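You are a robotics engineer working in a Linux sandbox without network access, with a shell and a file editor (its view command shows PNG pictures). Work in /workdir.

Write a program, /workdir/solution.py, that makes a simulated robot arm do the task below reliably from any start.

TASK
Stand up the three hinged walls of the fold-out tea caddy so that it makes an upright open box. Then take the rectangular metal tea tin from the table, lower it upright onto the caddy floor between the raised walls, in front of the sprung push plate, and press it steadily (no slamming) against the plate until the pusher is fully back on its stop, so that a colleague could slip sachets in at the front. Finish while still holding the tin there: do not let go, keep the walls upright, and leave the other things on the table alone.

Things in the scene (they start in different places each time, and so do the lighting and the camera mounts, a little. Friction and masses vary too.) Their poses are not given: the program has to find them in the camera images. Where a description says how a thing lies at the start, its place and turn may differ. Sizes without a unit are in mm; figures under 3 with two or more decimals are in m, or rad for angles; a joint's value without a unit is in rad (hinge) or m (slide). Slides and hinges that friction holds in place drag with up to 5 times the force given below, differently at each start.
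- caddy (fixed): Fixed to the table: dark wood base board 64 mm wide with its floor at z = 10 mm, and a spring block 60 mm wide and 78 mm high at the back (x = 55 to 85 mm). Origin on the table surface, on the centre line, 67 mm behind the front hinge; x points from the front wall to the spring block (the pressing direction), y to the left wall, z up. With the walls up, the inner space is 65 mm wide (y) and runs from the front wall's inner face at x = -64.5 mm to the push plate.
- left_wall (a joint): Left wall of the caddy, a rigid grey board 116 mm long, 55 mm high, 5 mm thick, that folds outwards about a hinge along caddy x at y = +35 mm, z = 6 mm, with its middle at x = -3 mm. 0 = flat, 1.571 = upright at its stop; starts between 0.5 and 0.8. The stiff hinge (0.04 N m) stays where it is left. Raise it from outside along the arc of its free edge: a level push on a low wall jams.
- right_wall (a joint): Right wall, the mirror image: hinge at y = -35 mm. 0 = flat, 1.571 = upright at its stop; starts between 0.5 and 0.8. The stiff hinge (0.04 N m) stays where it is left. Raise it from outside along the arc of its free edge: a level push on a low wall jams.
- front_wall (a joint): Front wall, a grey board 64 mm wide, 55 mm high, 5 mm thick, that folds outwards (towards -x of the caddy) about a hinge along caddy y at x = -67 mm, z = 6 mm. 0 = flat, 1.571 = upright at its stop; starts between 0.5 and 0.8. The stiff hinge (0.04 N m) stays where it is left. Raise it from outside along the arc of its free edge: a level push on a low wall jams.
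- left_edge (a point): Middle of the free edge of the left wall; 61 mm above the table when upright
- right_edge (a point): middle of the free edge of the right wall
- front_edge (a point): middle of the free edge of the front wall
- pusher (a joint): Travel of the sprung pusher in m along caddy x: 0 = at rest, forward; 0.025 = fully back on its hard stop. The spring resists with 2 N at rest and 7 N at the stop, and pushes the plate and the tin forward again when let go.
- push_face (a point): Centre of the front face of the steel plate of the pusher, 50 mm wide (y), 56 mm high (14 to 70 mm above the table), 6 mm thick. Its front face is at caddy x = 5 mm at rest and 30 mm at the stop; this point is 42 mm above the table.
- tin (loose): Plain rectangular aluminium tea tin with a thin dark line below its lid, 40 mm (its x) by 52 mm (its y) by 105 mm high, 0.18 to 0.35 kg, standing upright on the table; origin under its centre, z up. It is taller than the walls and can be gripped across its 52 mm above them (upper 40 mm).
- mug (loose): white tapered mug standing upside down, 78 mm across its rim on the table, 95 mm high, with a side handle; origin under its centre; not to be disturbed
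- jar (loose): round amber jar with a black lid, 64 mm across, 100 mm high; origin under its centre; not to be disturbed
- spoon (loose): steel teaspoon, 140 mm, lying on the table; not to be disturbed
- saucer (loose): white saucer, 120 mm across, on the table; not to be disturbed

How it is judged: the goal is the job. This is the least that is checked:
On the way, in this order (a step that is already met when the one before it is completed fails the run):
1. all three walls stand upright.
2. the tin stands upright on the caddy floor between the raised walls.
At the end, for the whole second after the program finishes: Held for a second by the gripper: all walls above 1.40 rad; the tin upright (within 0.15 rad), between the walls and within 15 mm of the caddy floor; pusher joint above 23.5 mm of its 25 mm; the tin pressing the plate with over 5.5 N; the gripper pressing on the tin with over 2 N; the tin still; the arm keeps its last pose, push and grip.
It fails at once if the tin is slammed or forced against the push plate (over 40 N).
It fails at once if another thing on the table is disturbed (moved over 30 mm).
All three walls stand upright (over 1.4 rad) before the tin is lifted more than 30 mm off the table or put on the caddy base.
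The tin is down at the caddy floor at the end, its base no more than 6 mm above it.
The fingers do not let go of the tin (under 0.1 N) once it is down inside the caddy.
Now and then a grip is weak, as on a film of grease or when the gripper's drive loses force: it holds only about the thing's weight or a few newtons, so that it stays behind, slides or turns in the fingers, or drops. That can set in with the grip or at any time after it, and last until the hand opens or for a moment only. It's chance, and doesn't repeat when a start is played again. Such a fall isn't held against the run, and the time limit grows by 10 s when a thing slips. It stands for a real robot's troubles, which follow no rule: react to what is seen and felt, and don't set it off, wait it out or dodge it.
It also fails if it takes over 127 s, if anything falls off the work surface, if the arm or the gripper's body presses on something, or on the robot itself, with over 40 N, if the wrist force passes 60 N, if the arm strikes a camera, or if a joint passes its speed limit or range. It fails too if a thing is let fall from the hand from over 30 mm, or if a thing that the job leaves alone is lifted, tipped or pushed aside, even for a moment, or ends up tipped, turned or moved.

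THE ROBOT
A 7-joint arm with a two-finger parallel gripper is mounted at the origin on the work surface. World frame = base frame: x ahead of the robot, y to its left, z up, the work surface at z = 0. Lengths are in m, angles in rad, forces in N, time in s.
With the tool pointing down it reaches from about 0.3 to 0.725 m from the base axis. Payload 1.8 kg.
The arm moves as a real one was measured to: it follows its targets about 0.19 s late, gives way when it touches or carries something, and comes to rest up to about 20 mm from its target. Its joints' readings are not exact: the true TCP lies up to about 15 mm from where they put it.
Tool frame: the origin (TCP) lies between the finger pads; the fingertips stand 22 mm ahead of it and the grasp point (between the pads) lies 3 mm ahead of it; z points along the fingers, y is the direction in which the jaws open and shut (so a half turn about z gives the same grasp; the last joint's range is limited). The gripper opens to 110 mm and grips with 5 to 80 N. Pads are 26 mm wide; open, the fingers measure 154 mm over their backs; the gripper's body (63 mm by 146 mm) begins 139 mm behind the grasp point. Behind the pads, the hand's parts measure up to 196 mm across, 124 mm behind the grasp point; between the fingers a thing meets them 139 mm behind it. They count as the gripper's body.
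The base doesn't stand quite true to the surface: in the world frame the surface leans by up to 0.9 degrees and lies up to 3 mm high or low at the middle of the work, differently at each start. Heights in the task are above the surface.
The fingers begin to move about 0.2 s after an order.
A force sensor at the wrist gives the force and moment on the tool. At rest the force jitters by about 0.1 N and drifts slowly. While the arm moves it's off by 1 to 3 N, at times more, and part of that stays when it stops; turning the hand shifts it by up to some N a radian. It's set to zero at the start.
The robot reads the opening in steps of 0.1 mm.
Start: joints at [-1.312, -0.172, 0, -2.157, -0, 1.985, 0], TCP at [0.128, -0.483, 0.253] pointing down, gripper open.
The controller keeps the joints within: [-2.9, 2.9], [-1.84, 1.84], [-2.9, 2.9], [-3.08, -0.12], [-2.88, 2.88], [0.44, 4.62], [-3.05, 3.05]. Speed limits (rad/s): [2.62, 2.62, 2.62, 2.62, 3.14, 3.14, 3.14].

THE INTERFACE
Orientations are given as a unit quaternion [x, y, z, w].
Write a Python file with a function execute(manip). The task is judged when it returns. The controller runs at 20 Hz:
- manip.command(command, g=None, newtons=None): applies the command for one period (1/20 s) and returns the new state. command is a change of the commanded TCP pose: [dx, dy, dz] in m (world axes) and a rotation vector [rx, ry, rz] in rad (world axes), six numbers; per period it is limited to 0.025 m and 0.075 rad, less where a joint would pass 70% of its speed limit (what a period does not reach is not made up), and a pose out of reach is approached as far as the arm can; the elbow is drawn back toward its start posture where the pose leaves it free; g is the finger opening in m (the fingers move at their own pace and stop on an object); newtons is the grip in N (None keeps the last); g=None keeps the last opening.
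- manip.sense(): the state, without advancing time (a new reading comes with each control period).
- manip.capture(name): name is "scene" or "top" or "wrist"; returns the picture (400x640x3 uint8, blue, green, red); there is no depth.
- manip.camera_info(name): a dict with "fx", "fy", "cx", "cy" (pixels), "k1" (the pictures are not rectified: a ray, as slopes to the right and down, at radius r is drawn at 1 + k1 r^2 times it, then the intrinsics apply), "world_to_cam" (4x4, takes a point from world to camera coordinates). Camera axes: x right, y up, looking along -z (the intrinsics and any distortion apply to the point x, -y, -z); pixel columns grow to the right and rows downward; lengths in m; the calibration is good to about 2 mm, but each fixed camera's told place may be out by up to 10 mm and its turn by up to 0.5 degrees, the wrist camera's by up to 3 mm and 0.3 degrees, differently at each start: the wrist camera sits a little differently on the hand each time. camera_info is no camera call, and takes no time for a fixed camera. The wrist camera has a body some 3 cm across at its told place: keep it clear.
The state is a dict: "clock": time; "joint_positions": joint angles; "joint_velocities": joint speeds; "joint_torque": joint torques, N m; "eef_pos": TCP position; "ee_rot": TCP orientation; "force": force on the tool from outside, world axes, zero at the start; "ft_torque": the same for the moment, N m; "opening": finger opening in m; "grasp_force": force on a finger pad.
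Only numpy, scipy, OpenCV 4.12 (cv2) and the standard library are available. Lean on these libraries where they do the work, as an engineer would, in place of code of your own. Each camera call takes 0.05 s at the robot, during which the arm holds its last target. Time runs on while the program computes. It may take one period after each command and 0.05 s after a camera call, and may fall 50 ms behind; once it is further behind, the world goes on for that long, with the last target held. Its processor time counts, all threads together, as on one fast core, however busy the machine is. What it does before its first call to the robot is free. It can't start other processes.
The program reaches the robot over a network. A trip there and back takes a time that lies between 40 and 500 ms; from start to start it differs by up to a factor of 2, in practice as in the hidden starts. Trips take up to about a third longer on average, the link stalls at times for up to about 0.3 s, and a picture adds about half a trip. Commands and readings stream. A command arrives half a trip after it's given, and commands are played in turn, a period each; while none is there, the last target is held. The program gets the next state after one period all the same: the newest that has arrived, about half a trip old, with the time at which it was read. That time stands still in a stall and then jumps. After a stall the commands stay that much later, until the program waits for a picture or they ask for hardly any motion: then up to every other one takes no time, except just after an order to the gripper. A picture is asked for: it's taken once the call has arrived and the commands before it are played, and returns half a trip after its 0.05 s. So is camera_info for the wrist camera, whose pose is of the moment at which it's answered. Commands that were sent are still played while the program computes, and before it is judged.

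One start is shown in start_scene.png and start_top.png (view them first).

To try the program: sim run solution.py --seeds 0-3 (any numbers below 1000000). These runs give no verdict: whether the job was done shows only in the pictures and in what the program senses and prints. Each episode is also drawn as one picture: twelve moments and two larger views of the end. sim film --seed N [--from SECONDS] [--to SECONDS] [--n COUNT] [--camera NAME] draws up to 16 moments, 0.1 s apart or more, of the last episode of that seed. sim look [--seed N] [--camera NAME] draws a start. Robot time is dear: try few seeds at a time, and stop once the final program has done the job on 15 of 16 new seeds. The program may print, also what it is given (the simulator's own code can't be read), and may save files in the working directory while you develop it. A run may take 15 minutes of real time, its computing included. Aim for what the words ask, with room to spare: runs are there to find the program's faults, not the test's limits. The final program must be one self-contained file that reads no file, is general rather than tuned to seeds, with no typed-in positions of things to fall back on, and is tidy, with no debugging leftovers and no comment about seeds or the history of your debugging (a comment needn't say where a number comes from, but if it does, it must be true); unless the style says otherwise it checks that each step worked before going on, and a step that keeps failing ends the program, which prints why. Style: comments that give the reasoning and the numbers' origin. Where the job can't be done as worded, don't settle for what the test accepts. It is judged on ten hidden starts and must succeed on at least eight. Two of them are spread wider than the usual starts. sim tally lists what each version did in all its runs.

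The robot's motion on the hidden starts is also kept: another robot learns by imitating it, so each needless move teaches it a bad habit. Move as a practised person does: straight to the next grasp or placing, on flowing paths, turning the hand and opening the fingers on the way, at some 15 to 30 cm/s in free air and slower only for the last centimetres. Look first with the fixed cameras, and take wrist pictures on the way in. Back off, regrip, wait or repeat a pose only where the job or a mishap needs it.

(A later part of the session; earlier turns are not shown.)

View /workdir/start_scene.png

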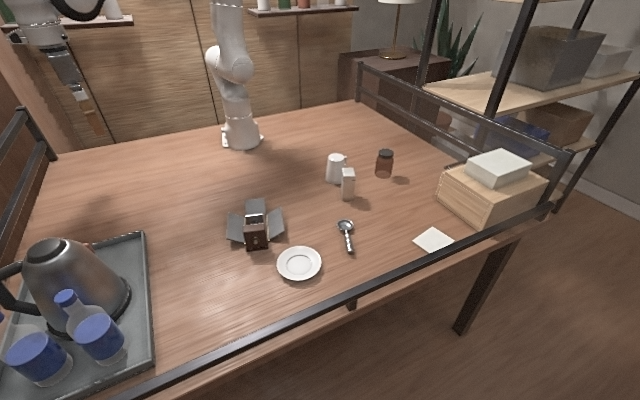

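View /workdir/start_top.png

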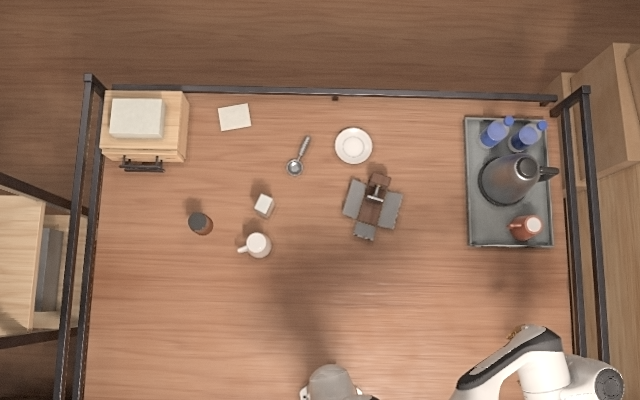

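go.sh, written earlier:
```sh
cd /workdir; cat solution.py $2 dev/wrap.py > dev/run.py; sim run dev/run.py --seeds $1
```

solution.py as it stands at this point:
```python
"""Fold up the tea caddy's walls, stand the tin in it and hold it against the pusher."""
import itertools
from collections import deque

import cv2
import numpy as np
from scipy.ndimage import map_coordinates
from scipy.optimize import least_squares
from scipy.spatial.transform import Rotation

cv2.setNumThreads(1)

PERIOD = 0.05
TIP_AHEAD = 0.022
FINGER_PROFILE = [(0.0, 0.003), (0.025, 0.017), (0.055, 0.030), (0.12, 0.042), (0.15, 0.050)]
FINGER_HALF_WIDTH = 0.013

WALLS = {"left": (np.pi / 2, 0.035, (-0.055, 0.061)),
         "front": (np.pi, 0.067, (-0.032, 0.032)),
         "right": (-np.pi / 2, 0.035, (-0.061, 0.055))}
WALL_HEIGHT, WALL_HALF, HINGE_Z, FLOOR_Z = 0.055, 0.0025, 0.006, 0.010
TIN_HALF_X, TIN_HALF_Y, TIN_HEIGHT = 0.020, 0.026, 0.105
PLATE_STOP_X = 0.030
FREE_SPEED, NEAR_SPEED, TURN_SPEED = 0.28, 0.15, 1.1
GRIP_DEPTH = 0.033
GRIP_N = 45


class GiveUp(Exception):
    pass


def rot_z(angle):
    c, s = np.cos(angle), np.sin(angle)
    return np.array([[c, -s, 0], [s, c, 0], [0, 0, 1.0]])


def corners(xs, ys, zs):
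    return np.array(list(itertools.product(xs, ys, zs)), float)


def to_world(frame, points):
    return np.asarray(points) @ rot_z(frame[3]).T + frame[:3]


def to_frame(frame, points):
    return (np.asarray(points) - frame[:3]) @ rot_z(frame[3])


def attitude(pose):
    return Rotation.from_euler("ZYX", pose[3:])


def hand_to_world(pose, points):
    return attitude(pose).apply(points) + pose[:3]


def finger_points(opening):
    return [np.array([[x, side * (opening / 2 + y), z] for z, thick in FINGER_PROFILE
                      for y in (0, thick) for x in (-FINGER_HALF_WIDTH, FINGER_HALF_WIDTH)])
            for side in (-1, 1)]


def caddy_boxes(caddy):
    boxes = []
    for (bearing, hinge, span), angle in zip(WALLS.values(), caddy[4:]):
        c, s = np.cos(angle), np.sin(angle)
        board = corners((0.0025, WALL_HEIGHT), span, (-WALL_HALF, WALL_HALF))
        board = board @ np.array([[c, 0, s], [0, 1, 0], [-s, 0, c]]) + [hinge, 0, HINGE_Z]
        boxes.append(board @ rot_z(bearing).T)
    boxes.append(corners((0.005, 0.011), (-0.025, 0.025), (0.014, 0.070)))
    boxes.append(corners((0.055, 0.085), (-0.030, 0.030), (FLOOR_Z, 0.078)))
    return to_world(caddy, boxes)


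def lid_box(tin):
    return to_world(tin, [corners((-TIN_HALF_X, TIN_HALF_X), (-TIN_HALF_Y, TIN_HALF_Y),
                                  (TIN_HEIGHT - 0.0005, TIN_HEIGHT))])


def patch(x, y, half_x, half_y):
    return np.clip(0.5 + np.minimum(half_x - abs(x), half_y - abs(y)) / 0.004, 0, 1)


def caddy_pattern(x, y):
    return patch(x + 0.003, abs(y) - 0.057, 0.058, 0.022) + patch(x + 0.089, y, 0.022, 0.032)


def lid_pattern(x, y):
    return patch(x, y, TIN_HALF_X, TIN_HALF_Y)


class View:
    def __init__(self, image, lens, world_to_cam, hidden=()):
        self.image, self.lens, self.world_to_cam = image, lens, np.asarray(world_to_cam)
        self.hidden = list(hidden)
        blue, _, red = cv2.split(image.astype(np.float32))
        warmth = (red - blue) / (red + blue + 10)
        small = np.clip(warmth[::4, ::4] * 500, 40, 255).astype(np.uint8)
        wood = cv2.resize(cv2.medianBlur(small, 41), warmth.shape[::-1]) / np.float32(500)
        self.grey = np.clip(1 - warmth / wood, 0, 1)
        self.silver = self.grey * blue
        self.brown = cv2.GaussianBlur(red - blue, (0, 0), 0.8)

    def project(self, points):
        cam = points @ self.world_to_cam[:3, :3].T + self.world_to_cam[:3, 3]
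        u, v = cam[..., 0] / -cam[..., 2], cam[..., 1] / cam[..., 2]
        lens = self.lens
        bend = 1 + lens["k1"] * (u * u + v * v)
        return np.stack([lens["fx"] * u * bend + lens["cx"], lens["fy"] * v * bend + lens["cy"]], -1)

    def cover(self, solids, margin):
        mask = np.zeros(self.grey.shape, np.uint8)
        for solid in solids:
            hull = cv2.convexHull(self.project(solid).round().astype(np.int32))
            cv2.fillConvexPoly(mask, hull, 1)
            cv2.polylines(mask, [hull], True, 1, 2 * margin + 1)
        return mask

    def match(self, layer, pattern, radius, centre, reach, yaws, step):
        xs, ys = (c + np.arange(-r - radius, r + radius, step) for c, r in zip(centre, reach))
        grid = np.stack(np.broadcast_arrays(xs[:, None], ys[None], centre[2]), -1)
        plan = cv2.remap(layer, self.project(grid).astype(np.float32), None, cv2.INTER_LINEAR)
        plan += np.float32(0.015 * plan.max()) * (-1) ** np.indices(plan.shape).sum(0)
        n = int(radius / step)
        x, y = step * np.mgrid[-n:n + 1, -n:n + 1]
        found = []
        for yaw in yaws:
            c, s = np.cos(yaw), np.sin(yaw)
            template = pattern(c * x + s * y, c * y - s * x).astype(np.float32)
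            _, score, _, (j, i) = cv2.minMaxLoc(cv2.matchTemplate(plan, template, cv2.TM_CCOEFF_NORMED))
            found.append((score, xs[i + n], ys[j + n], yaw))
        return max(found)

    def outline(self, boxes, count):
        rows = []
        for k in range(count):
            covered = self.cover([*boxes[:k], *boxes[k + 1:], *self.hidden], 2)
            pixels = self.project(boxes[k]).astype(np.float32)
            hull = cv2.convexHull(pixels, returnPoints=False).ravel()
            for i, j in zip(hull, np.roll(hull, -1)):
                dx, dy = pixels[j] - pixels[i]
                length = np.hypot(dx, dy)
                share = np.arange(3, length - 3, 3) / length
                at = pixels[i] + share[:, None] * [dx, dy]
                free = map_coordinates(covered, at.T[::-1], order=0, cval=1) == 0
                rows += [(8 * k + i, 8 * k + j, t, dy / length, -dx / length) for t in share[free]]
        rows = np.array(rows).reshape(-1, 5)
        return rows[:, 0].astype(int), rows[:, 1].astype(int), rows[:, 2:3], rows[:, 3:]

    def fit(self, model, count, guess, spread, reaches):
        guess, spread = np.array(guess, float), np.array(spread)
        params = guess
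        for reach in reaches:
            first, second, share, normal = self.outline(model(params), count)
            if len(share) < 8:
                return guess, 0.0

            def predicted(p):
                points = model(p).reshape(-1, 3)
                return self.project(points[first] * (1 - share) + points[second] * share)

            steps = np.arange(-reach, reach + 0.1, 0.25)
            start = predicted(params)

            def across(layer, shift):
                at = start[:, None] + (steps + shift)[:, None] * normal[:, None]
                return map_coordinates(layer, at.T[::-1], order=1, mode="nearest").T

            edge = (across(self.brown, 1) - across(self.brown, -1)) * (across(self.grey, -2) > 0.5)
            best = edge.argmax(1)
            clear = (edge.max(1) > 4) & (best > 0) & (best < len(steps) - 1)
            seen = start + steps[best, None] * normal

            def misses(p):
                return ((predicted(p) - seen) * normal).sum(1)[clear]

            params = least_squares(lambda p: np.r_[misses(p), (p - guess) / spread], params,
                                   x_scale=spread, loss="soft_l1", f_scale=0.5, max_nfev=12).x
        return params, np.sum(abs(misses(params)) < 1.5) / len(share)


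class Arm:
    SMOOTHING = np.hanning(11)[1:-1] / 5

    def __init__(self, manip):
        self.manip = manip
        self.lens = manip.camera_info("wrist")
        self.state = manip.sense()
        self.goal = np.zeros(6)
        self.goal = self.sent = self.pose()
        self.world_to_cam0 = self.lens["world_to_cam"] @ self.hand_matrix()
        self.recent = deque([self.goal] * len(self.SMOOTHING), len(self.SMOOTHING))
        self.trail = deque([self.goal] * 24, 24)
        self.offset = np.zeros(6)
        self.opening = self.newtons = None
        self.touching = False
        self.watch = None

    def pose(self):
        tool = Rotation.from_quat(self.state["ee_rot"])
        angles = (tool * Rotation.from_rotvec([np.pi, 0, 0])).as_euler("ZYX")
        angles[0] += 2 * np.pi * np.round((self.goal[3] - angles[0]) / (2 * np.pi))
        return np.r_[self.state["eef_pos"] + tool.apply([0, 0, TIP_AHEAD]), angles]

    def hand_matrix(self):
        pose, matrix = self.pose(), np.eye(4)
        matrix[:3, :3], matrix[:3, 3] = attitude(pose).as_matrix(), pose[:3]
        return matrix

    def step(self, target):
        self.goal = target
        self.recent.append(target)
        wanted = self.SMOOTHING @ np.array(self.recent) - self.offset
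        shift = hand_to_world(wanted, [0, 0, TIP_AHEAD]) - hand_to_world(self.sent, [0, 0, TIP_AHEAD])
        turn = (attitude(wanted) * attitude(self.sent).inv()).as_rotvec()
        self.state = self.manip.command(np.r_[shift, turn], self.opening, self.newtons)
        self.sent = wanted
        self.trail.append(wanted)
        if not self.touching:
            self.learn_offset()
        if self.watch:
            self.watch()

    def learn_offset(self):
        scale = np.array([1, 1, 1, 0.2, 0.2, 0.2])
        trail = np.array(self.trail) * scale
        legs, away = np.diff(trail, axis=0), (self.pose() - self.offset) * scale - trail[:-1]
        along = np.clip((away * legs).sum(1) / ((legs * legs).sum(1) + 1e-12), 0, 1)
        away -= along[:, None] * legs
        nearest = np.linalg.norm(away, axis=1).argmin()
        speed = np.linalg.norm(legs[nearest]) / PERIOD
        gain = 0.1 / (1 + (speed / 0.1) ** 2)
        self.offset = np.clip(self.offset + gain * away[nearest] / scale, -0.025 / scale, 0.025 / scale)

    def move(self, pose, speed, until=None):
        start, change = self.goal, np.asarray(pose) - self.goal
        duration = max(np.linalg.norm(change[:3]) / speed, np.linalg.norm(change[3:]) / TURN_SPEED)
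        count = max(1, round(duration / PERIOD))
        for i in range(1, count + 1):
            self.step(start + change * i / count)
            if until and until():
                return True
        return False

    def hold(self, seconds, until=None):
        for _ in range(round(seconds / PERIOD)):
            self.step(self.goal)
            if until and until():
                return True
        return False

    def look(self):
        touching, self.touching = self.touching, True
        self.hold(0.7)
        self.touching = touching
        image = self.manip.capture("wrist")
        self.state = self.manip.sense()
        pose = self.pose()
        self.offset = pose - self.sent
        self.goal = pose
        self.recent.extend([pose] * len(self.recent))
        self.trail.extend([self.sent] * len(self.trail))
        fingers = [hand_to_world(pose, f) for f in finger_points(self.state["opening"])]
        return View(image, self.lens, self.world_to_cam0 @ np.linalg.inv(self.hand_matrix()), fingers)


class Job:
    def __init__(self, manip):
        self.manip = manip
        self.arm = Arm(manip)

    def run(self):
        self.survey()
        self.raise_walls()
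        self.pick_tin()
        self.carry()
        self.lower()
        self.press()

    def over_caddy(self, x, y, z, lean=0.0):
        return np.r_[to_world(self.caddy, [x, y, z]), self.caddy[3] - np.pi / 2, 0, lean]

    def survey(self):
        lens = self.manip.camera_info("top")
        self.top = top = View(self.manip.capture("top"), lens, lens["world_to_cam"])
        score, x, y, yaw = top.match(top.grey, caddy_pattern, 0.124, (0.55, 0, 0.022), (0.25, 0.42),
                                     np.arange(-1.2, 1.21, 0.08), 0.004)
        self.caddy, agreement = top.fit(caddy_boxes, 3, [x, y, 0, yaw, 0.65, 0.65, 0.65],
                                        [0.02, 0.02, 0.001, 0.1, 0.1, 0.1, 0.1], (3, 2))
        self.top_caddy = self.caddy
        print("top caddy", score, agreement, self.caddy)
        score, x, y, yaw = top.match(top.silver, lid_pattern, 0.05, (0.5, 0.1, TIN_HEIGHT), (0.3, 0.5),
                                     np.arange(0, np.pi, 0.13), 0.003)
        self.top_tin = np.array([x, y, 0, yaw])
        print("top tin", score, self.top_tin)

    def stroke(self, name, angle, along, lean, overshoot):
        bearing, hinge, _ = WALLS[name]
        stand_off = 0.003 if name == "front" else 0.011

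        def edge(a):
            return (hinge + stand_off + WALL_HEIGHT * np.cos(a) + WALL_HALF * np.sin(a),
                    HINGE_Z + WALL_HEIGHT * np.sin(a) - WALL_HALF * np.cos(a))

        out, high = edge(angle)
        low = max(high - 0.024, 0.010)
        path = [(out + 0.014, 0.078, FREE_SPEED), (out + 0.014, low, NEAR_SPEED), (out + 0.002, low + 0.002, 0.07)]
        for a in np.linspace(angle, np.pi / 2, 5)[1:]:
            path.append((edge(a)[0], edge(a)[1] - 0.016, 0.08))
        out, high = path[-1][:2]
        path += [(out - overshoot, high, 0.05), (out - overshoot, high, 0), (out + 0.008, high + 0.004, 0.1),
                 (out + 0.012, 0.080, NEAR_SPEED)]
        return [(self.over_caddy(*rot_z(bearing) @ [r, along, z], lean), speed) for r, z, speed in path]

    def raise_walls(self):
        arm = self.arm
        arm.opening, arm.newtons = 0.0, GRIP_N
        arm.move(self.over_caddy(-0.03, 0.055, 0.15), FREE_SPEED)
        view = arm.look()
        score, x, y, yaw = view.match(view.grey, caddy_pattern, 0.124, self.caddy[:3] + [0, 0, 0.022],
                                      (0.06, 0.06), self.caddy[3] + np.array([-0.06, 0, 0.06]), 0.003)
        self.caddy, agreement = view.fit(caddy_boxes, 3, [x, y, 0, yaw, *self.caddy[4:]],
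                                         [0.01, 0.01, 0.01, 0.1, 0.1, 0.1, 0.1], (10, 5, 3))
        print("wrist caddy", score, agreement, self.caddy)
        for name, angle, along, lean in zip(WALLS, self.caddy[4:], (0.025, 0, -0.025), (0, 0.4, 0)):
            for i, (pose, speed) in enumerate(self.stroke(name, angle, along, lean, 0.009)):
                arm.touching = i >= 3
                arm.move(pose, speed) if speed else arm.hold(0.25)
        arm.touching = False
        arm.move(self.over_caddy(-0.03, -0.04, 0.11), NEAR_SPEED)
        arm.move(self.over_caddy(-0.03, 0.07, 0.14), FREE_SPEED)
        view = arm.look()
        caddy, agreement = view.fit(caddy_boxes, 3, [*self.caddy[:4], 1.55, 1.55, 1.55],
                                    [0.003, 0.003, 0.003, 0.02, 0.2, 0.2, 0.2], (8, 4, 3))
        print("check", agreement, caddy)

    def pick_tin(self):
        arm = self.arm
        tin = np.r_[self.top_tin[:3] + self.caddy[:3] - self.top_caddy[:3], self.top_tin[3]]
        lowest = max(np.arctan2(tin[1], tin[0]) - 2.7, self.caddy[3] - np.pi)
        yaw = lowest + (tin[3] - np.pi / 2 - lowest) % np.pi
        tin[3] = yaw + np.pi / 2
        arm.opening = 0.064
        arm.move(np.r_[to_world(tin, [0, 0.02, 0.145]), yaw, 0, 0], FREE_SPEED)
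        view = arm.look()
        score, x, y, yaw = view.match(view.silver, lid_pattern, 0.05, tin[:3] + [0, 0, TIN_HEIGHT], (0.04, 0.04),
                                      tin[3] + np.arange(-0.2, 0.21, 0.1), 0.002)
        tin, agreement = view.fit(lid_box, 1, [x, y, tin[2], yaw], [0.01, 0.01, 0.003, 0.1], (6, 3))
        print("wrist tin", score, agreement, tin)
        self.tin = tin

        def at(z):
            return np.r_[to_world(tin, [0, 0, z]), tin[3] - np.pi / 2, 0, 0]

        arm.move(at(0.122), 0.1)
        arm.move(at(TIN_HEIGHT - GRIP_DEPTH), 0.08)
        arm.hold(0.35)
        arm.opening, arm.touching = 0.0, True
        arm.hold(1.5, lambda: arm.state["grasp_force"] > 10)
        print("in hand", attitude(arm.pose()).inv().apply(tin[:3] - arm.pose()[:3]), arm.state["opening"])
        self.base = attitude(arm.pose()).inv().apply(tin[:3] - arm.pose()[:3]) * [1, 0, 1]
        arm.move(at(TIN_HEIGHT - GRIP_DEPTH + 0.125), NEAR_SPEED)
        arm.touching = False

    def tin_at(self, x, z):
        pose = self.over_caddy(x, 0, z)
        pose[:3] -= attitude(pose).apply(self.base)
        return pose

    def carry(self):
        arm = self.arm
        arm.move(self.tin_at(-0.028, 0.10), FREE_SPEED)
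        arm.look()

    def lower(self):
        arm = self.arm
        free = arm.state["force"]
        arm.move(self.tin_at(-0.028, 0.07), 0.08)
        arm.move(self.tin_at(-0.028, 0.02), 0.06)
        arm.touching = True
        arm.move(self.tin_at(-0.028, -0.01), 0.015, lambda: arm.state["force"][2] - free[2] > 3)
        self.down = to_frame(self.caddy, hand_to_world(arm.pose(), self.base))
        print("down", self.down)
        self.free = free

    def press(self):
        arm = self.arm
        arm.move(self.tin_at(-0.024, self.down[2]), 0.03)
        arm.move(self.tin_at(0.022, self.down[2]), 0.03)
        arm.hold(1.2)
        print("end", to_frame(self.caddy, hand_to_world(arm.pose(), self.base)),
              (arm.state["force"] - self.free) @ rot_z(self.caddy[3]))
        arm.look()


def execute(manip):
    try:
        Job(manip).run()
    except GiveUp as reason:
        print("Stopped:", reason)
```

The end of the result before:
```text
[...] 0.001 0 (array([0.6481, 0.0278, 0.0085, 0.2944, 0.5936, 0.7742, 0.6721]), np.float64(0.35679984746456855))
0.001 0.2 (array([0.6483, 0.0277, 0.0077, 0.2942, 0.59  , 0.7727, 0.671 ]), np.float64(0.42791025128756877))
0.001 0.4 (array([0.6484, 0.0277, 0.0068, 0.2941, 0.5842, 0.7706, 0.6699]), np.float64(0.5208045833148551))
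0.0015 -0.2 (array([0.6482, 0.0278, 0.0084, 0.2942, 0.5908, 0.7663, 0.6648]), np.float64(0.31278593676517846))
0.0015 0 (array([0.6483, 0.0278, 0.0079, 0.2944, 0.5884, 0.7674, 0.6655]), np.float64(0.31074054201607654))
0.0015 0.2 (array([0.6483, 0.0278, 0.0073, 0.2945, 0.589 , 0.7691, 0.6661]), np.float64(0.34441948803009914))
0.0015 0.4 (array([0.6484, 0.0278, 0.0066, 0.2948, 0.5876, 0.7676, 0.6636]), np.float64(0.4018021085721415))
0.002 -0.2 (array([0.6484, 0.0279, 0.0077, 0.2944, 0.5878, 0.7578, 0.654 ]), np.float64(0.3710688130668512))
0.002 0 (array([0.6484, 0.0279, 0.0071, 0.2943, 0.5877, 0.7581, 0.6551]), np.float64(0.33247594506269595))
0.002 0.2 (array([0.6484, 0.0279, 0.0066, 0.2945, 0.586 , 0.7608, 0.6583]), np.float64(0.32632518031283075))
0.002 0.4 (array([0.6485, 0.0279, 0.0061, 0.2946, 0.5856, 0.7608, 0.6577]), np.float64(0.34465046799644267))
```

```bash
cd /workdir; for s in $(seq 64 299); do f=$(sim look --seed $s --camera top | awk '{print $2}'); mv $f tops/$s.png; done; cat > dev/t4.py <<'E'
import sys;sys.path.insert(0,'.')
from solution import *
import pickle,io,contextlib
np.set_printoptions(precision=3,suppress=True,linewidth=200)
info=pickle.load(open('data/p0_0.pkl','rb'))['top'][1]
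res=[]
for i in range(300):
    im=cv2.imread(f'tops/{i}.png')
    class M:
        def camera_info(s,n): return info
        def capture(s,n): return im
    j=Job.__new__(Job);j.manip=M();o=io.StringIO()
    with contextlib.redirect_stdout(o): j.survey()
    L=o.getvalue().split('\n');sc=[float(x) for x in L[0].split()[2:4]]+[float(L[1].split()[2])]
    top=j.top;mask=cv2.morphologyEx((top.grey>0.4).astype(np.uint8),cv2.MORPH_OPEN,np.ones((3,3)))
    mask&=1-top.cover([*caddy_boxes(j.caddy),to_world(j.caddy,corners((-.07,.085),(-.035,.035),(.01,)))],2)
    def clr(mask,P):
        D=cv2.distanceTransform(1-mask,cv2.DIST_L2,5)*3;P=P[P[:,2]<.108];Q=P.copy();Q[:,2]=.1
        return map_coordinates(D,top.project(np.r_[P,Q]).T[::-1],order=1).min()
    def F(op): return np.array([[x,s*(op/2+y*np.interp(z,*zip(*FINGER_PROFILE))),z] for z in np.arange(0,.15,.01) for x in(-.013,0,.013) for y in(0,.5,1) for s in(1,-1)])
    r=[clr(mask,hand_to_world(j.stroke(n,a,al,le,0)[1][0],F(0))) for n,a,al,le in zip(WALLS,j.caddy[4:],(.025,0,-.025),(0,.4,0))]
    t=j.top_tin;m2=mask&(1-top.cover([to_world(t,corners((-.02,.02),(-.026,.026),(0,.105)))],2))
    r.append(clr(m2,hand_to_world(np.r_[t[:2],.072,t[3]-np.pi/2,0,0],F(.064))))
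    res.append([i,*sc,*r,*to_frame(j.caddy,t[:3])[:2]*1e3,j.caddy[3]])
res=np.array(res);print(res.min(0),res.max(0))
ims=[]
for c in range(1,8):
    o=res[np.argsort(res[:,c])[:6]];print(c);print(o)
    if c>3: ims.append(np.hstack([cv2.imread(f'tops/{int(i)}.png')[100:300,150:450] for i in o[:,0]]))
cv2.imwrite('m.png',np.vstack(ims))
E
python3 dev/t4.py
```

View /workdir/m.png

```text
[   0.       0.72     0.879    0.888    0.      54.358    0.       0.    -386.81   101.258   -0.333] [299.      0.925   1.      0.985 232.592 272.213 196.808 218.766 245.88  739.715   0.304]
1
[[ 121.       0.72     1.       0.973   25.878  178.222   33.625   57.2    -61.616  326.395    0.047]
 [ 183.       0.726    1.       0.973   36.731  112.49    78.344   27.633 -152.194  332.96    -0.268]
 [  29.       0.731    1.       0.974    0.     131.957   43.111   25.634 -109.759  199.979   -0.142]
 [ 224.       0.736    1.       0.977    3.157  167.989  133.907   62.641 -239.384  347.936   -0.259]
 [  39.       0.739    1.       0.972    0.     156.488   74.764   50.151  -83.164  330.363   -0.124]
 [ 220.       0.742    0.984    0.969   86.385  115.527   49.135  101.303  111.918  600.633    0.248]]
2
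[[ 173.       0.877    0.879    0.977  145.012  235.3    118.957   59.153   56.817  469.041   -0.019]
 [ 228.       0.889    0.921    0.983   87.094  179.411   54.94    54.345 -112.092  575.289   -0.141]
 [ 110.       0.895    0.94     0.974  114.753  242.276  134.859    5.411  -31.484  291.87    -0.011]
 [  88.       0.817    0.955    0.909   78.634  195.513  105.098   39.595  -31.727  339.716    0.078]
 [ 212.       0.867    0.957    0.967  168.106  179.243   78.526   98.004  156.987  433.134    0.155]
 [ 256.       0.843    0.957    0.973   34.785  122.721   76.823  103.096 -170.074  160.429   -0.031]]
3
[[ 227.       0.843    1.       0.888   44.472  158.005   42.832   46.285 -163.81   463.836   -0.091]
 [ 289.       0.823    1.       0.892   49.696  203.647  152.186   87.744 -215.39   301.404   -0.17 ]
 [ 245.       0.819    1.       0.892   27.188  188.771   90.15     0.    -205.78   280.583   -0.269]
 [  88.       0.817    0.955    0.909   78.634  195.513  105.098   39.595  -31.727  339.716    0.078]
 [  26.       0.848    1.       0.933   89.727  212.867   96.758    7.138 -106.982  356.779    0.089]
 [ 177.       0.852    1.       0.938  157.501  104.032    0.428    6.554  117.954  433.284   -0.019]]
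4
[[  59.       0.768    1.       0.971    0.     118.923   52.251   68.758  -40.51   134.673   -0.114]
 [ 247.       0.836    1.       0.96     0.     146.176    0.      69.845  -84.191  388.36     0.045]
 [  77.       0.805    1.       0.959    0.     123.969   89.758   90.271 -118.763  324.895   -0.139]
 [ 194.       0.776    1.       0.971    0.     149.844   29.475   79.585  -98.365  254.81    -0.011]
 [ 147.       0.766    1.       0.969    0.     134.176   44.199   98.659 -197.859  292.621    0.022]
 [  28.       0.859    1.       0.976    0.      54.358  137.214   40.972 -131.167  176.472   -0.314]]
5
[[  28.       0.859    1.       0.976    0.      54.358  137.214   40.972 -131.167  176.472   -0.314]
 [   5.       0.899    1.       0.977   46.402   68.017   94.417  150.356 -201.571  101.258   -0.136]
 [ 117.       0.896    1.       0.97    95.116   72.102  196.808  197.781 -159.728  487.467   -0.093]
 [  19.       0.885    1.       0.967   85.18    76.085  119.73    50.212 -242.81   259.242   -0.285]
 [  44.       0.903    1.       0.967  142.315   77.916    7.46    39.289  146.37   635.848    0.291]
 [ 179.       0.815    1.       0.971   45.463   82.822  118.026   99.805 -161.191  121.873   -0.265]]
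6
[[  48.       0.808    1.       0.973   14.395  160.816    0.      52.115 -138.217  372.916    0.078]
 [ 247.       0.836    1.       0.96     0.     146.176    0.      69.845  -84.191  388.36     0.045]
 [ 144.       0.877    0.984    0.976  103.528  122.774    0.      20.437 -138.721  394.536   -0.247]
 [ 177.       0.852    1.       0.938  157.501  104.032    0.428    6.554  117.954  433.284   -0.019]
 [ 142.       0.872    1.       0.971  204.193   87.577    3.32    54.155   85.424  739.715    0.265]
 [ 163.       0.897    1.       0.978  164.24    97.06     4.326   98.039  -27.287  462.872    0.18 ]]
7
[[  54.       0.83     1.       0.95    41.62   187.067   28.273    0.     -97.606  383.524    0.038]
 [ 245.       0.819    1.       0.892   27.188  188.771   90.15     0.    -205.78   280.583   -0.269]
 [ 135.       0.852    1.       0.945  172.356  211.529  128.573    0.     171.83   244.934    0.284]
 [ 116.       0.795    1.       0.972   33.647  188.073   40.436    0.     -82.345  327.483    0.279]
 [ 286.       0.866    1.       0.966   80.176  180.356  121.746    0.    -120.371  216.205   -0.177]
 [ 167.       0.879    0.984    0.968   71.11   225.582  143.572    2.193 -139.366  421.562   -0.21 ]]
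```

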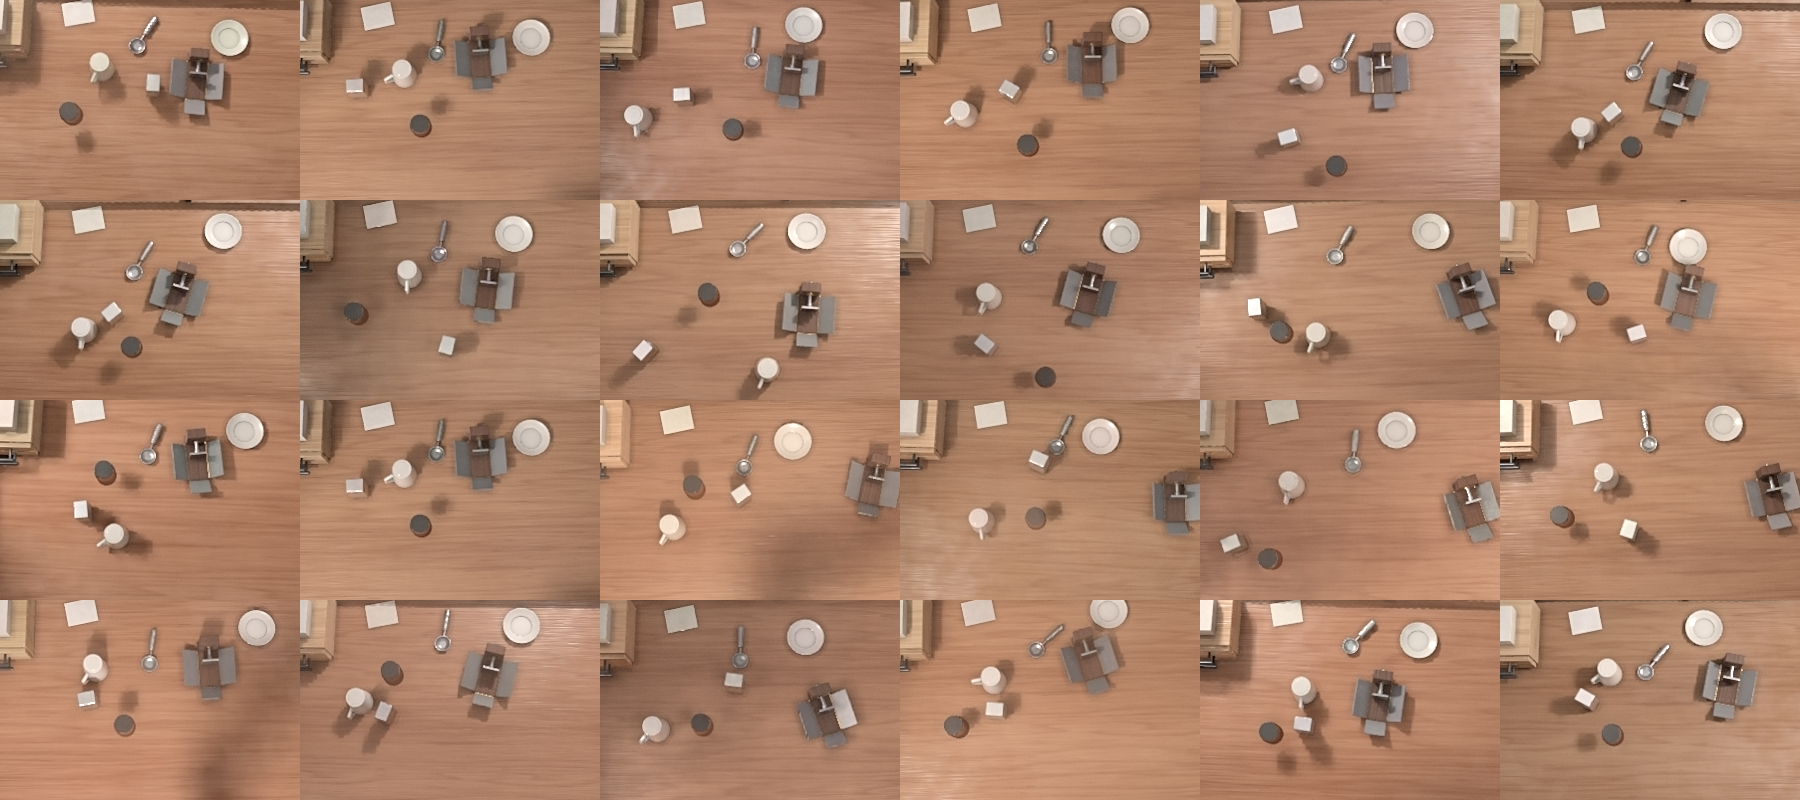

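```bash
cd /workdir; cat > dev/ed1.py <<'E'
s=open('solution.py').read()
def rep(a,b):
    global s
    assert s.count(a)==1,a
    s=s.replace(a,b)
rep("corners((0.0025, WALL_HEIGHT)","corners((0.002, WALL_HEIGHT)")
rep('''    return to_world(tin, [corners((-TIN_HALF_X, TIN_HALF_X), (-TIN_HALF_Y, TIN_HALF_Y),
                                  (TIN_HEIGHT - 0.0005, TIN_HEIGHT))])''','''    x, y = TIN_HALF_X - 0.0009, TIN_HALF_Y - 0.0009
    return to_world(tin, [corners((-x, x), (-y, y), (TIN_HEIGHT - 0.0005, TIN_HEIGHT))])''')
rep('''    return [np.array([[x, side * (opening / 2 + y), z] for z, thick in FINGER_PROFILE
                      for y in (0, thick) for x in (-FINGER_HALF_WIDTH, FINGER_HALF_WIDTH)])
            for side in (-1, 1)]''','''    heights = np.arange(0, 0.151, 0.01)
    return np.array([[[x, side * (opening / 2 + y), z]
                      for z, thick in zip(heights, np.interp(heights, *zip(*FINGER_PROFILE)))
                      for y in (0, thick) for x in (-FINGER_HALF_WIDTH, FINGER_HALF_WIDTH)]
                     for side in (-1, 1)])''')
rep("return attitude(pose).apply(points) + pose[:3]","return np.asarray(points) @ attitude(pose).as_matrix().T + pose[:3]")
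rep('''            params = least_squares(lambda p: np.r_[misses(p), (p - guess) / spread], params,
                                   x_scale=spread, loss="soft_l1", f_scale=0.5, max_nfev=12).x''','''            def costs(p):
                miss = misses(p)
                return np.r_[miss / (1 + (miss / 0.7) ** 2) ** 0.25, (p - guess) / spread]

            params = least_squares(costs, params, x_scale=spread, max_nfev=15).x''')
rep('''        self.touching = False
        self.watch''','''        self.free = np.eye(6)
        self.was_free = deque([self.free] * 23, 23)
        self.watch''')
rep('''        if not self.touching:
            self.learn_offset()''','''        self.was_free.append(self.free)
        self.learn_offset()''')
rep("self.offset + gain * away[nearest] / scale,","self.offset + gain * self.was_free[nearest] @ away[nearest] / scale,")
rep('''        touching, self.touching = self.touching, True
        self.hold(0.7)
        self.touching = touching
''','''        self.lean_on(*np.eye(6))
        self.hold(0.7)
''')
rep('''        self.trail.extend([self.sent] * len(self.trail))
''','''        self.trail.extend([self.sent] * len(self.trail))
        self.lean_on()
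''')
rep('''    def move(self, pose''','''    def lean_on(self, *directions):
        rows = np.array([np.r_[d, np.zeros(6 - len(d))] for d in directions]).reshape(-1, 6)
        self.free = np.eye(6) - rows.T @ rows

    def move(self, pose''')
rep("TURN_SPEED = 0.28, 0.15, 1.1","TURN_SPEED = 0.28, 0.15, np.array([1.2, 0.65, 0.65])")
rep("np.linalg.norm(change[3:]) / TURN_SPEED","np.linalg.norm(change[3:] / TURN_SPEED)")
s=s[:s.index("class Job:")]+'''class Slip(Exception):
    pass


class Job:
    def __init__(self, manip):
        self.manip = manip
        self.arm = Arm(manip)

    def run(self):
        self.survey()
        self.raise_walls()
        for _ in range(4):
            try:
                self.pick_tin()
                self.carry()
                self.lower()
                self.press()
                return
            except Slip as slip:
                print("Slip:", slip, self.arm.state["clock"])
                self.arm.watch = None
                self.arm.hold(1)
                self.arm.look()
                return

    def over_caddy(self, x, y, z, lean=0.0):
        return np.r_[to_world(self.caddy, [x, y, z]), self.caddy[3] - np.pi / 2, 0, lean]

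    def survey(self):
        lens = self.manip.camera_info("top")
        self.top = top = View(self.manip.capture("top"), lens, lens["world_to_cam"])
        score, x, y, yaw = top.match(top.grey, caddy_pattern, 0.124, (0.55, 0, 0.022), (0.25, 0.42),
                                     np.arange(-1.2, 1.21, 0.08), 0.004)
        self.caddy, agreement = top.fit(caddy_boxes, 3, [x, y, 0, yaw, 0.65, 0.65, 0.65],
                                        [0.02, 0.02, 0.001, 0.1, 0.1, 0.1, 0.1], (3, 2))
        self.top_caddy = self.caddy
        score, x, y, yaw = top.match(top.silver, lid_pattern, 0.05, (0.5, 0.1, TIN_HEIGHT), (0.3, 0.5),
                                     np.arange(0, np.pi, 0.13), 0.003)
        self.top_tin = np.array([x, y, 0, yaw])
        things = cv2.morphologyEx((top.grey > 0.4).astype(np.uint8), cv2.MORPH_OPEN, np.ones((3, 3)))
        floor = to_world(self.caddy, corners((-0.07, 0.085), (-0.035, 0.035), (FLOOR_Z,)))
        self.things = things & (1 - top.cover([*caddy_boxes(self.caddy), floor], 2))

    def room_map(self, things):
        return cv2.distanceTransform(1 - things, cv2.DIST_L2, 5) * 1.55 / self.top.lens["fx"]

    def crowding(self, room, points):
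        points = points.reshape(-1, 3) + self.top_caddy[:3] - self.caddy[:3]
        points = points[points[:, 2] < TIN_HEIGHT + 0.005]
        points = np.r_[points, points * [1, 1, 0] + [0, 0, 0.1]]
        gap = map_coordinates(room, self.top.project(points).T[::-1], order=1, mode="nearest")
        return np.sum(np.clip(1 - gap / 0.02, 0, 1) ** 2)

    def stroke(self, name, angle, along, lean, berth, overshoot):
        bearing, hinge, _ = WALLS[name]
        stand_off = 0.009 if name == "front" else FINGER_HALF_WIDTH

        def edge(a):
            return (hinge + stand_off + WALL_HEIGHT * np.cos(a) + WALL_HALF * np.sin(a),
                    HINGE_Z + WALL_HEIGHT * np.sin(a) - WALL_HALF * np.cos(a))

        out, high = edge(angle)
        low = max(high - 0.028, 0.010)
        path = [(out + berth, 0.078, FREE_SPEED), (out + berth, low, NEAR_SPEED), (out, low + 0.002, 0.07)]
        for a in np.linspace(angle, np.pi / 2, 5)[1:]:
            path.append((edge(a)[0] - 0.004, edge(a)[1] - 0.021, 0.08))
        out, high = edge(np.pi / 2)[0], path[-1][1]
        path += [(out - overshoot, high, 0.07), (out - overshoot - 0.001, high, 0.005),
                 (out + 0.004, high + 0.004, NEAR_SPEED), (out + 0.012, 0.080, NEAR_SPEED)]
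        return [(self.over_caddy(*rot_z(bearing) @ [r, along, z], lean), speed) for r, z, speed in path]

    def best_stroke(self, name, angle, overshoot):
        room, fingers = self.room_map(self.things), finger_points(0)
        if name == "front":
            options = itertools.product((0, -0.015, 0.015), (0.4,), (0.014, 0.009))
        else:
            side = 1 if name == "left" else -1
            options = itertools.product(side * np.array([0.025, 0.045, 0, -0.02, -0.04]), (0, 0.4), (0.014, 0.009))
        rated = []
        for rank, (along, lean, berth) in enumerate(options):
            path = self.stroke(name, angle, along, lean, berth, overshoot)
            cost = self.crowding(room, hand_to_world(path[1][0], fingers))
            rated.append((cost + 0.01 * rank + 2 * lean + (berth < 0.01), rank, path, (along, lean, berth, cost)))
            if cost == 0 and rank == 0:
                break
        print(name, min(rated)[3])
        return min(rated)[2]

    def wall_angles(self, view):
        angles = np.arange(0.3, 1.85, 0.01)
        found = []
        for bearing, hinge, span in WALLS.values():
            out = hinge + WALL_HEIGHT * np.cos(angles) + WALL_HALF * np.sin(angles)
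            high = HINGE_Z + WALL_HEIGHT * np.sin(angles) - WALL_HALF * np.cos(angles)
            edge = np.stack(np.broadcast_arrays(out[:, None], 0.85 * np.linspace(*span, 30), high[:, None]), -1)
            at = view.project(to_world(self.caddy, edge @ rot_z(bearing).T)).T[::-1]
            brown, grey = (np.median(map_coordinates(layer, at, order=1, mode="nearest"), 0)
                           for layer in (view.brown, view.grey))
            found.append(angles[3 + np.argmax((brown[:-6] - brown[6:]) * (grey[6:] > 0.4))])
        return np.array(found)

    def raise_walls(self):
        arm = self.arm
        arm.opening, arm.newtons = 0.0, GRIP_N
        arm.move(self.over_caddy(-0.03, 0.055, 0.15), FREE_SPEED)
        view = arm.look()
        score, x, y, yaw = view.match(view.grey, caddy_pattern, 0.124, self.caddy[:3] + [0, 0, 0.022],
                                      (0.06, 0.06), self.caddy[3] + np.array([-0.06, 0, 0.06]), 0.003)
        self.caddy, agreement = view.fit(caddy_boxes, 3, [x, y, 0, yaw, *self.caddy[4:]],
                                         [0.01, 0.01, 0.01, 0.1, 0.1, 0.1, 0.1], (10, 5, 3))
        print("wrist caddy", score, agreement, self.caddy)
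        angles = self.caddy[4:]
        for overshoot in (0.017, 0.024, 0.030):
            paths = [self.best_stroke(name, angle, overshoot) for name, angle in zip(WALLS, angles) if angle < 1.48]
            arm.lean_on(*np.eye(6))
            for pose, speed in itertools.chain(*paths):
                arm.move(pose, speed)
            arm.move(self.over_caddy(*to_frame(self.caddy, arm.goal[:3])[:2] * 0.8, 0.11), FREE_SPEED)
            arm.move(self.over_caddy(-0.03, 0.06, 0.14), FREE_SPEED)
            angles = self.wall_angles(arm.look())
            print("walls", angles)
            if min(angles) >= 1.48:
                self.centre_y = WALL_HEIGHT * (angles[2] - angles[0]) / 2
                return
        raise GiveUp("walls")

    def pick_tin(self):
        arm = self.arm
        tin = np.r_[self.top_tin[:3] + self.caddy[:3] - self.top_caddy[:3], self.top_tin[3]]
        lowest = max(np.arctan2(tin[1], tin[0]) - 2.7, self.caddy[3] - np.pi)
        yaw = lowest + (tin[3] - np.pi / 2 - lowest) % np.pi
        tin[3] = yaw + np.pi / 2

        def at(z, back=0.0):
            return np.r_[to_world(tin, [0, back, z]), tin[3] - np.pi / 2, 0, 0]

        body = to_world(self.top_tin, corners((-TIN_HALF_X, TIN_HALF_X), (-TIN_HALF_Y, TIN_HALF_Y), (0, TIN_HEIGHT)))
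        room = self.room_map(self.things & (1 - self.top.cover([body], 2)))
        crowded = self.crowding(room, hand_to_world(at(TIN_HEIGHT - GRIP_DEPTH), finger_points(0.064))) > 2
        arm.opening = 0.055 if crowded else 0.064
        arm.move(at(0.145, 0.02), FREE_SPEED)
        view = arm.look()
        score, x, y, yaw = view.match(view.silver, lid_pattern, 0.05, tin[:3] + [0, 0, TIN_HEIGHT], (0.04, 0.04),
                                      tin[3] + np.arange(-0.2, 0.21, 0.1), 0.002)
        z0 = tin[2]
        tin, agreement = view.fit(lid_box, 1, [x, y, tin[2], yaw], [0.01, 0.01, 0.002, 0.1], (6, 3))
        print("wrist tin", score, agreement, tin, tin[2] - z0, crowded)
        arm.move(at(0.122), 0.1)
        arm.move(at(TIN_HEIGHT - GRIP_DEPTH), 0.08)
        arm.hold(0.35)
        arm.opening = 0.0
        arm.lean_on(*np.eye(6))
        arm.hold(2, lambda: arm.state["grasp_force"] > 10 or arm.state["opening"] < 0.03)
        self.base = attitude(arm.pose()).inv().apply(tin[:3] - arm.pose()[:3]) * [1, 0, 1]
        print("in hand", self.base, arm.state["opening"], arm.state["grasp_force"])
        arm.watch = self.watch_grip
        arm.move(at(TIN_HEIGHT - GRIP_DEPTH + 0.125), NEAR_SPEED)
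        arm.lean_on()

    def watch_grip(self):
        if self.arm.state["opening"] < 0.03:
            raise Slip("the tin has left the fingers")

    def tin_at(self, x, z):
        pose = self.over_caddy(x, self.centre_y, z)
        pose[:3] -= attitude(pose).apply(self.base)
        return pose

    def tin_place(self):
        return to_frame(self.caddy, hand_to_world(self.arm.pose(), self.base))

    def carry(self):
        arm = self.arm
        arm.move(self.tin_at(-0.028, 0.125), FREE_SPEED)
        view = arm.look()
        view.hidden = []
        pose = arm.pose()
        self.base, agreement = view.fit(lambda p: hand_to_world(pose, lid_box(np.r_[p, np.pi / 2])), 1,
                                        self.base, [0.01, 0.01, 0.01], (12, 6, 3))
        print("held", self.base, agreement, arm.state["grasp_force"])

    def lower(self):
        arm = self.arm
        self.unloaded = arm.state["force"]

        def borne():
            return arm.state["force"][2] - self.unloaded[2] > 2

        arm.move(self.tin_at(-0.028, 0.08), 0.12)
        arm.move(self.tin_at(-0.028, 0.025), 0.06)
        arm.lean_on([0, 0, 1])
        for z in FLOOR_Z - np.array([0.005, 0.010, 0.015]):
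            if arm.move(self.tin_at(-0.026, z), 0.035, borne) or arm.hold(1.1, borne):
                break
        self.down = self.tin_place()
        print("down", z, self.down)

    def press(self):
        arm = self.arm
        forward = rot_z(self.caddy[3])[:, 0]
        z = self.down[2] - 0.002

        def push():
            return (self.unloaded - arm.state["force"]) @ forward

        arm.lean_on([0, 0, 1], forward)
        arm.move(self.tin_at(0.035, z), 0.04)
        arm.move(self.tin_at(0.08, z), 0.015, lambda: push() > 10.5)
        arm.hold(1.2)
        print("end", self.tin_place(), (arm.state["force"] - self.unloaded) @ rot_z(self.caddy[3]),
              arm.pose()[4:], arm.state["opening"], arm.state["grasp_force"])


def execute(manip):
    try:
        Job(manip).run()
    except GiveUp as reason:
        print("Stopped:", reason)
'''
open('solution.py','w').write(s)
E
python3 dev/ed1.py && sh dev/go.sh 59,247,54,3
```

```text
seed 59: ran (36.88 s, 0.13 s of it while the program computed)
  peaks (forces smoothed over 0.04 s; joint_speed as a share of its limit): {'wrist_N': 31.91, 'joint_speed': 0.57}
  printed:
    wrist caddy 0.7998199462890625 0.9927007299270073 [ 0.6577 -0.0669  0.0098 -0.0495  0.5377  0.5396  0.5912]
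    left (np.float64(-0.04), 0, 0.014, np.float32(0.5283576))
    front (0, 0.4, 0.014, np.float32(0.0))
    right (np.float64(-0.025), 0, 0.014, np.float32(0.0))
    walls [1.53 1.22 1.61]
    front (0, 0.4, 0.014, np.float32(0.0))
    walls [1.48 1.52 1.66]
    wrist tin 0.9495531320571899 1.0 [0.621  0.0789 0.0093 1.5474] -0.0003914171007571004 False
    in hand [ 0.0047  0.     -0.0758] 0.037842 44.96965534102884
    held [ 0.0036  0.0013 -0.0806] 0.8735632183908046 44.997054572022535
    down 0.0 [-0.0254  0.0078  0.0089]
    end [0.0036 0.0075 0.0101] [-13.9496   0.7255   6.8543] [ 0.0047 -0.0476] 0.037418 45.06305901562882
    /workdir/data/r_643_-63.pkl
seed 247: ran (29.68 s, 0.15 s of it while the program computed)
  peaks (forces smoothed over 0.04 s; joint_speed as a share of its limit): {'wrist_N': 15.92, 'joint_speed': 0.42}
  printed:
    wrist caddy 0.832004189491272 1.0 [ 0.7233 -0.0145  0.009   0.0694  0.6144  0.6612  0.6237]
    left (np.float64(0.045), 0.4, 0.014, np.float32(0.0067689475))
    front (0, 0.4, 0.014, np.float32(0.0))
    right (np.float64(-0.045), 0.4, 0.014, np.float32(0.17230666))
    walls [1.54 1.52 1.6 ]
    wrist tin 0.95453941822052 1.0 [0.6214 0.3727 0.012  0.0603] 0.003064689959810655 False
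    in hand [-0.0025  0.     -0.0738] 0.03816 36.25860677171545
    held [-0.005  -0.0012 -0.0748] 0.7272727272727273 44.99017845901108
    down 0.005 [-0.0257  0.0036  0.0098]
    end [0.0023 0.0044 0.0109] [-13.5678   0.294    5.9305] [ 0.0089 -0.049 ] 0.037524 45.04305976552132
    /workdir/data/r_705_0.pkl
seed 54: ran (30.96 s, 0.12 s of it while the program computed)
  peaks (forces smoothed over 0.04 s; joint_speed as a share of its limit): {'wrist_N': 15.44, 'joint_speed': 0.55}
  printed:
    wrist caddy 0.8525679111480713 1.0 [ 0.6845 -0.095   0.0036  0.0685  0.5466  0.6956  0.6558]
    left (np.float64(0.025), 0, 0.014, np.float32(0.0))
    front (0, 0.4, 0.014, np.float32(0.0))
    right (np.float64(-0.025), 0, 0.014, np.float32(0.0))
    walls [1.56 1.52 1.59]
    wrist tin 0.9485721588134766 1.0 [0.5713 0.29   0.0063 0.2178] 0.002798804485481036 True
    in hand [ 0.0015 -0.     -0.0729] 0.037948 44.998373679327415
    held [-0.002   0.0014 -0.0734] 0.7362637362637363 44.99960813705002
    down 0.005 [-0.0268  0.0031  0.0096]
    end [0.0033 0.0047 0.0107] [-13.6856   1.3371   5.4549] [ 0.011  -0.0476] 0.037948 45.008809746177576
    /workdir/data/r_680_-89.pkl
seed 3: ran (31.18 s, 0.12 s of it while the program computed)
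  peaks (forces smoothed over 0.04 s; joint_speed as a share of its limit): {'wrist_N': 29.64, 'joint_speed': 0.68}
  printed:
    wrist caddy 0.8813692331314087 0.9925925925925926 [ 0.5458 -0.1175  0.0036  0.0773  0.5428  0.6738  0.6599]
    left (np.float64(0.025), 0, 0.014, np.float32(0.0))
    front (0, 0.4, 0.014, np.float32(0.0))
    right (np.float64(-0.025), 0, 0.014, np.float32(0.0))
    walls [1.56 1.53 1.58]
    wrist tin 0.948096513748169 0.971830985915493 [0.6597 0.2875 0.0086 0.5427] 0.005031958836856981 False
    in hand [-0.0026 -0.     -0.0742] 0.03816 36.651450991630554
    held [-0.0075  0.0002 -0.075 ] 0.9204545454545454 44.9601010405604
    down 0.005 [-0.0281 -0.0004  0.0089]
    end [0.0044 0.0017 0.0105] [-14.3667   0.1062   7.5811] [ 0.0112 -0.0374] 0.037842 44.98273474346547
    /workdir/data/r_536_-118.pkl
seed 3 drawn, picture: /workdir/pics/film_10_3.png
seed 54 drawn, picture: /workdir/pics/film_10_54.png
seed 59 drawn, picture: /workdir/pics/film_10_59.png
seed 247 drawn, picture: /workdir/pics/film_10_247.png
4 run
```

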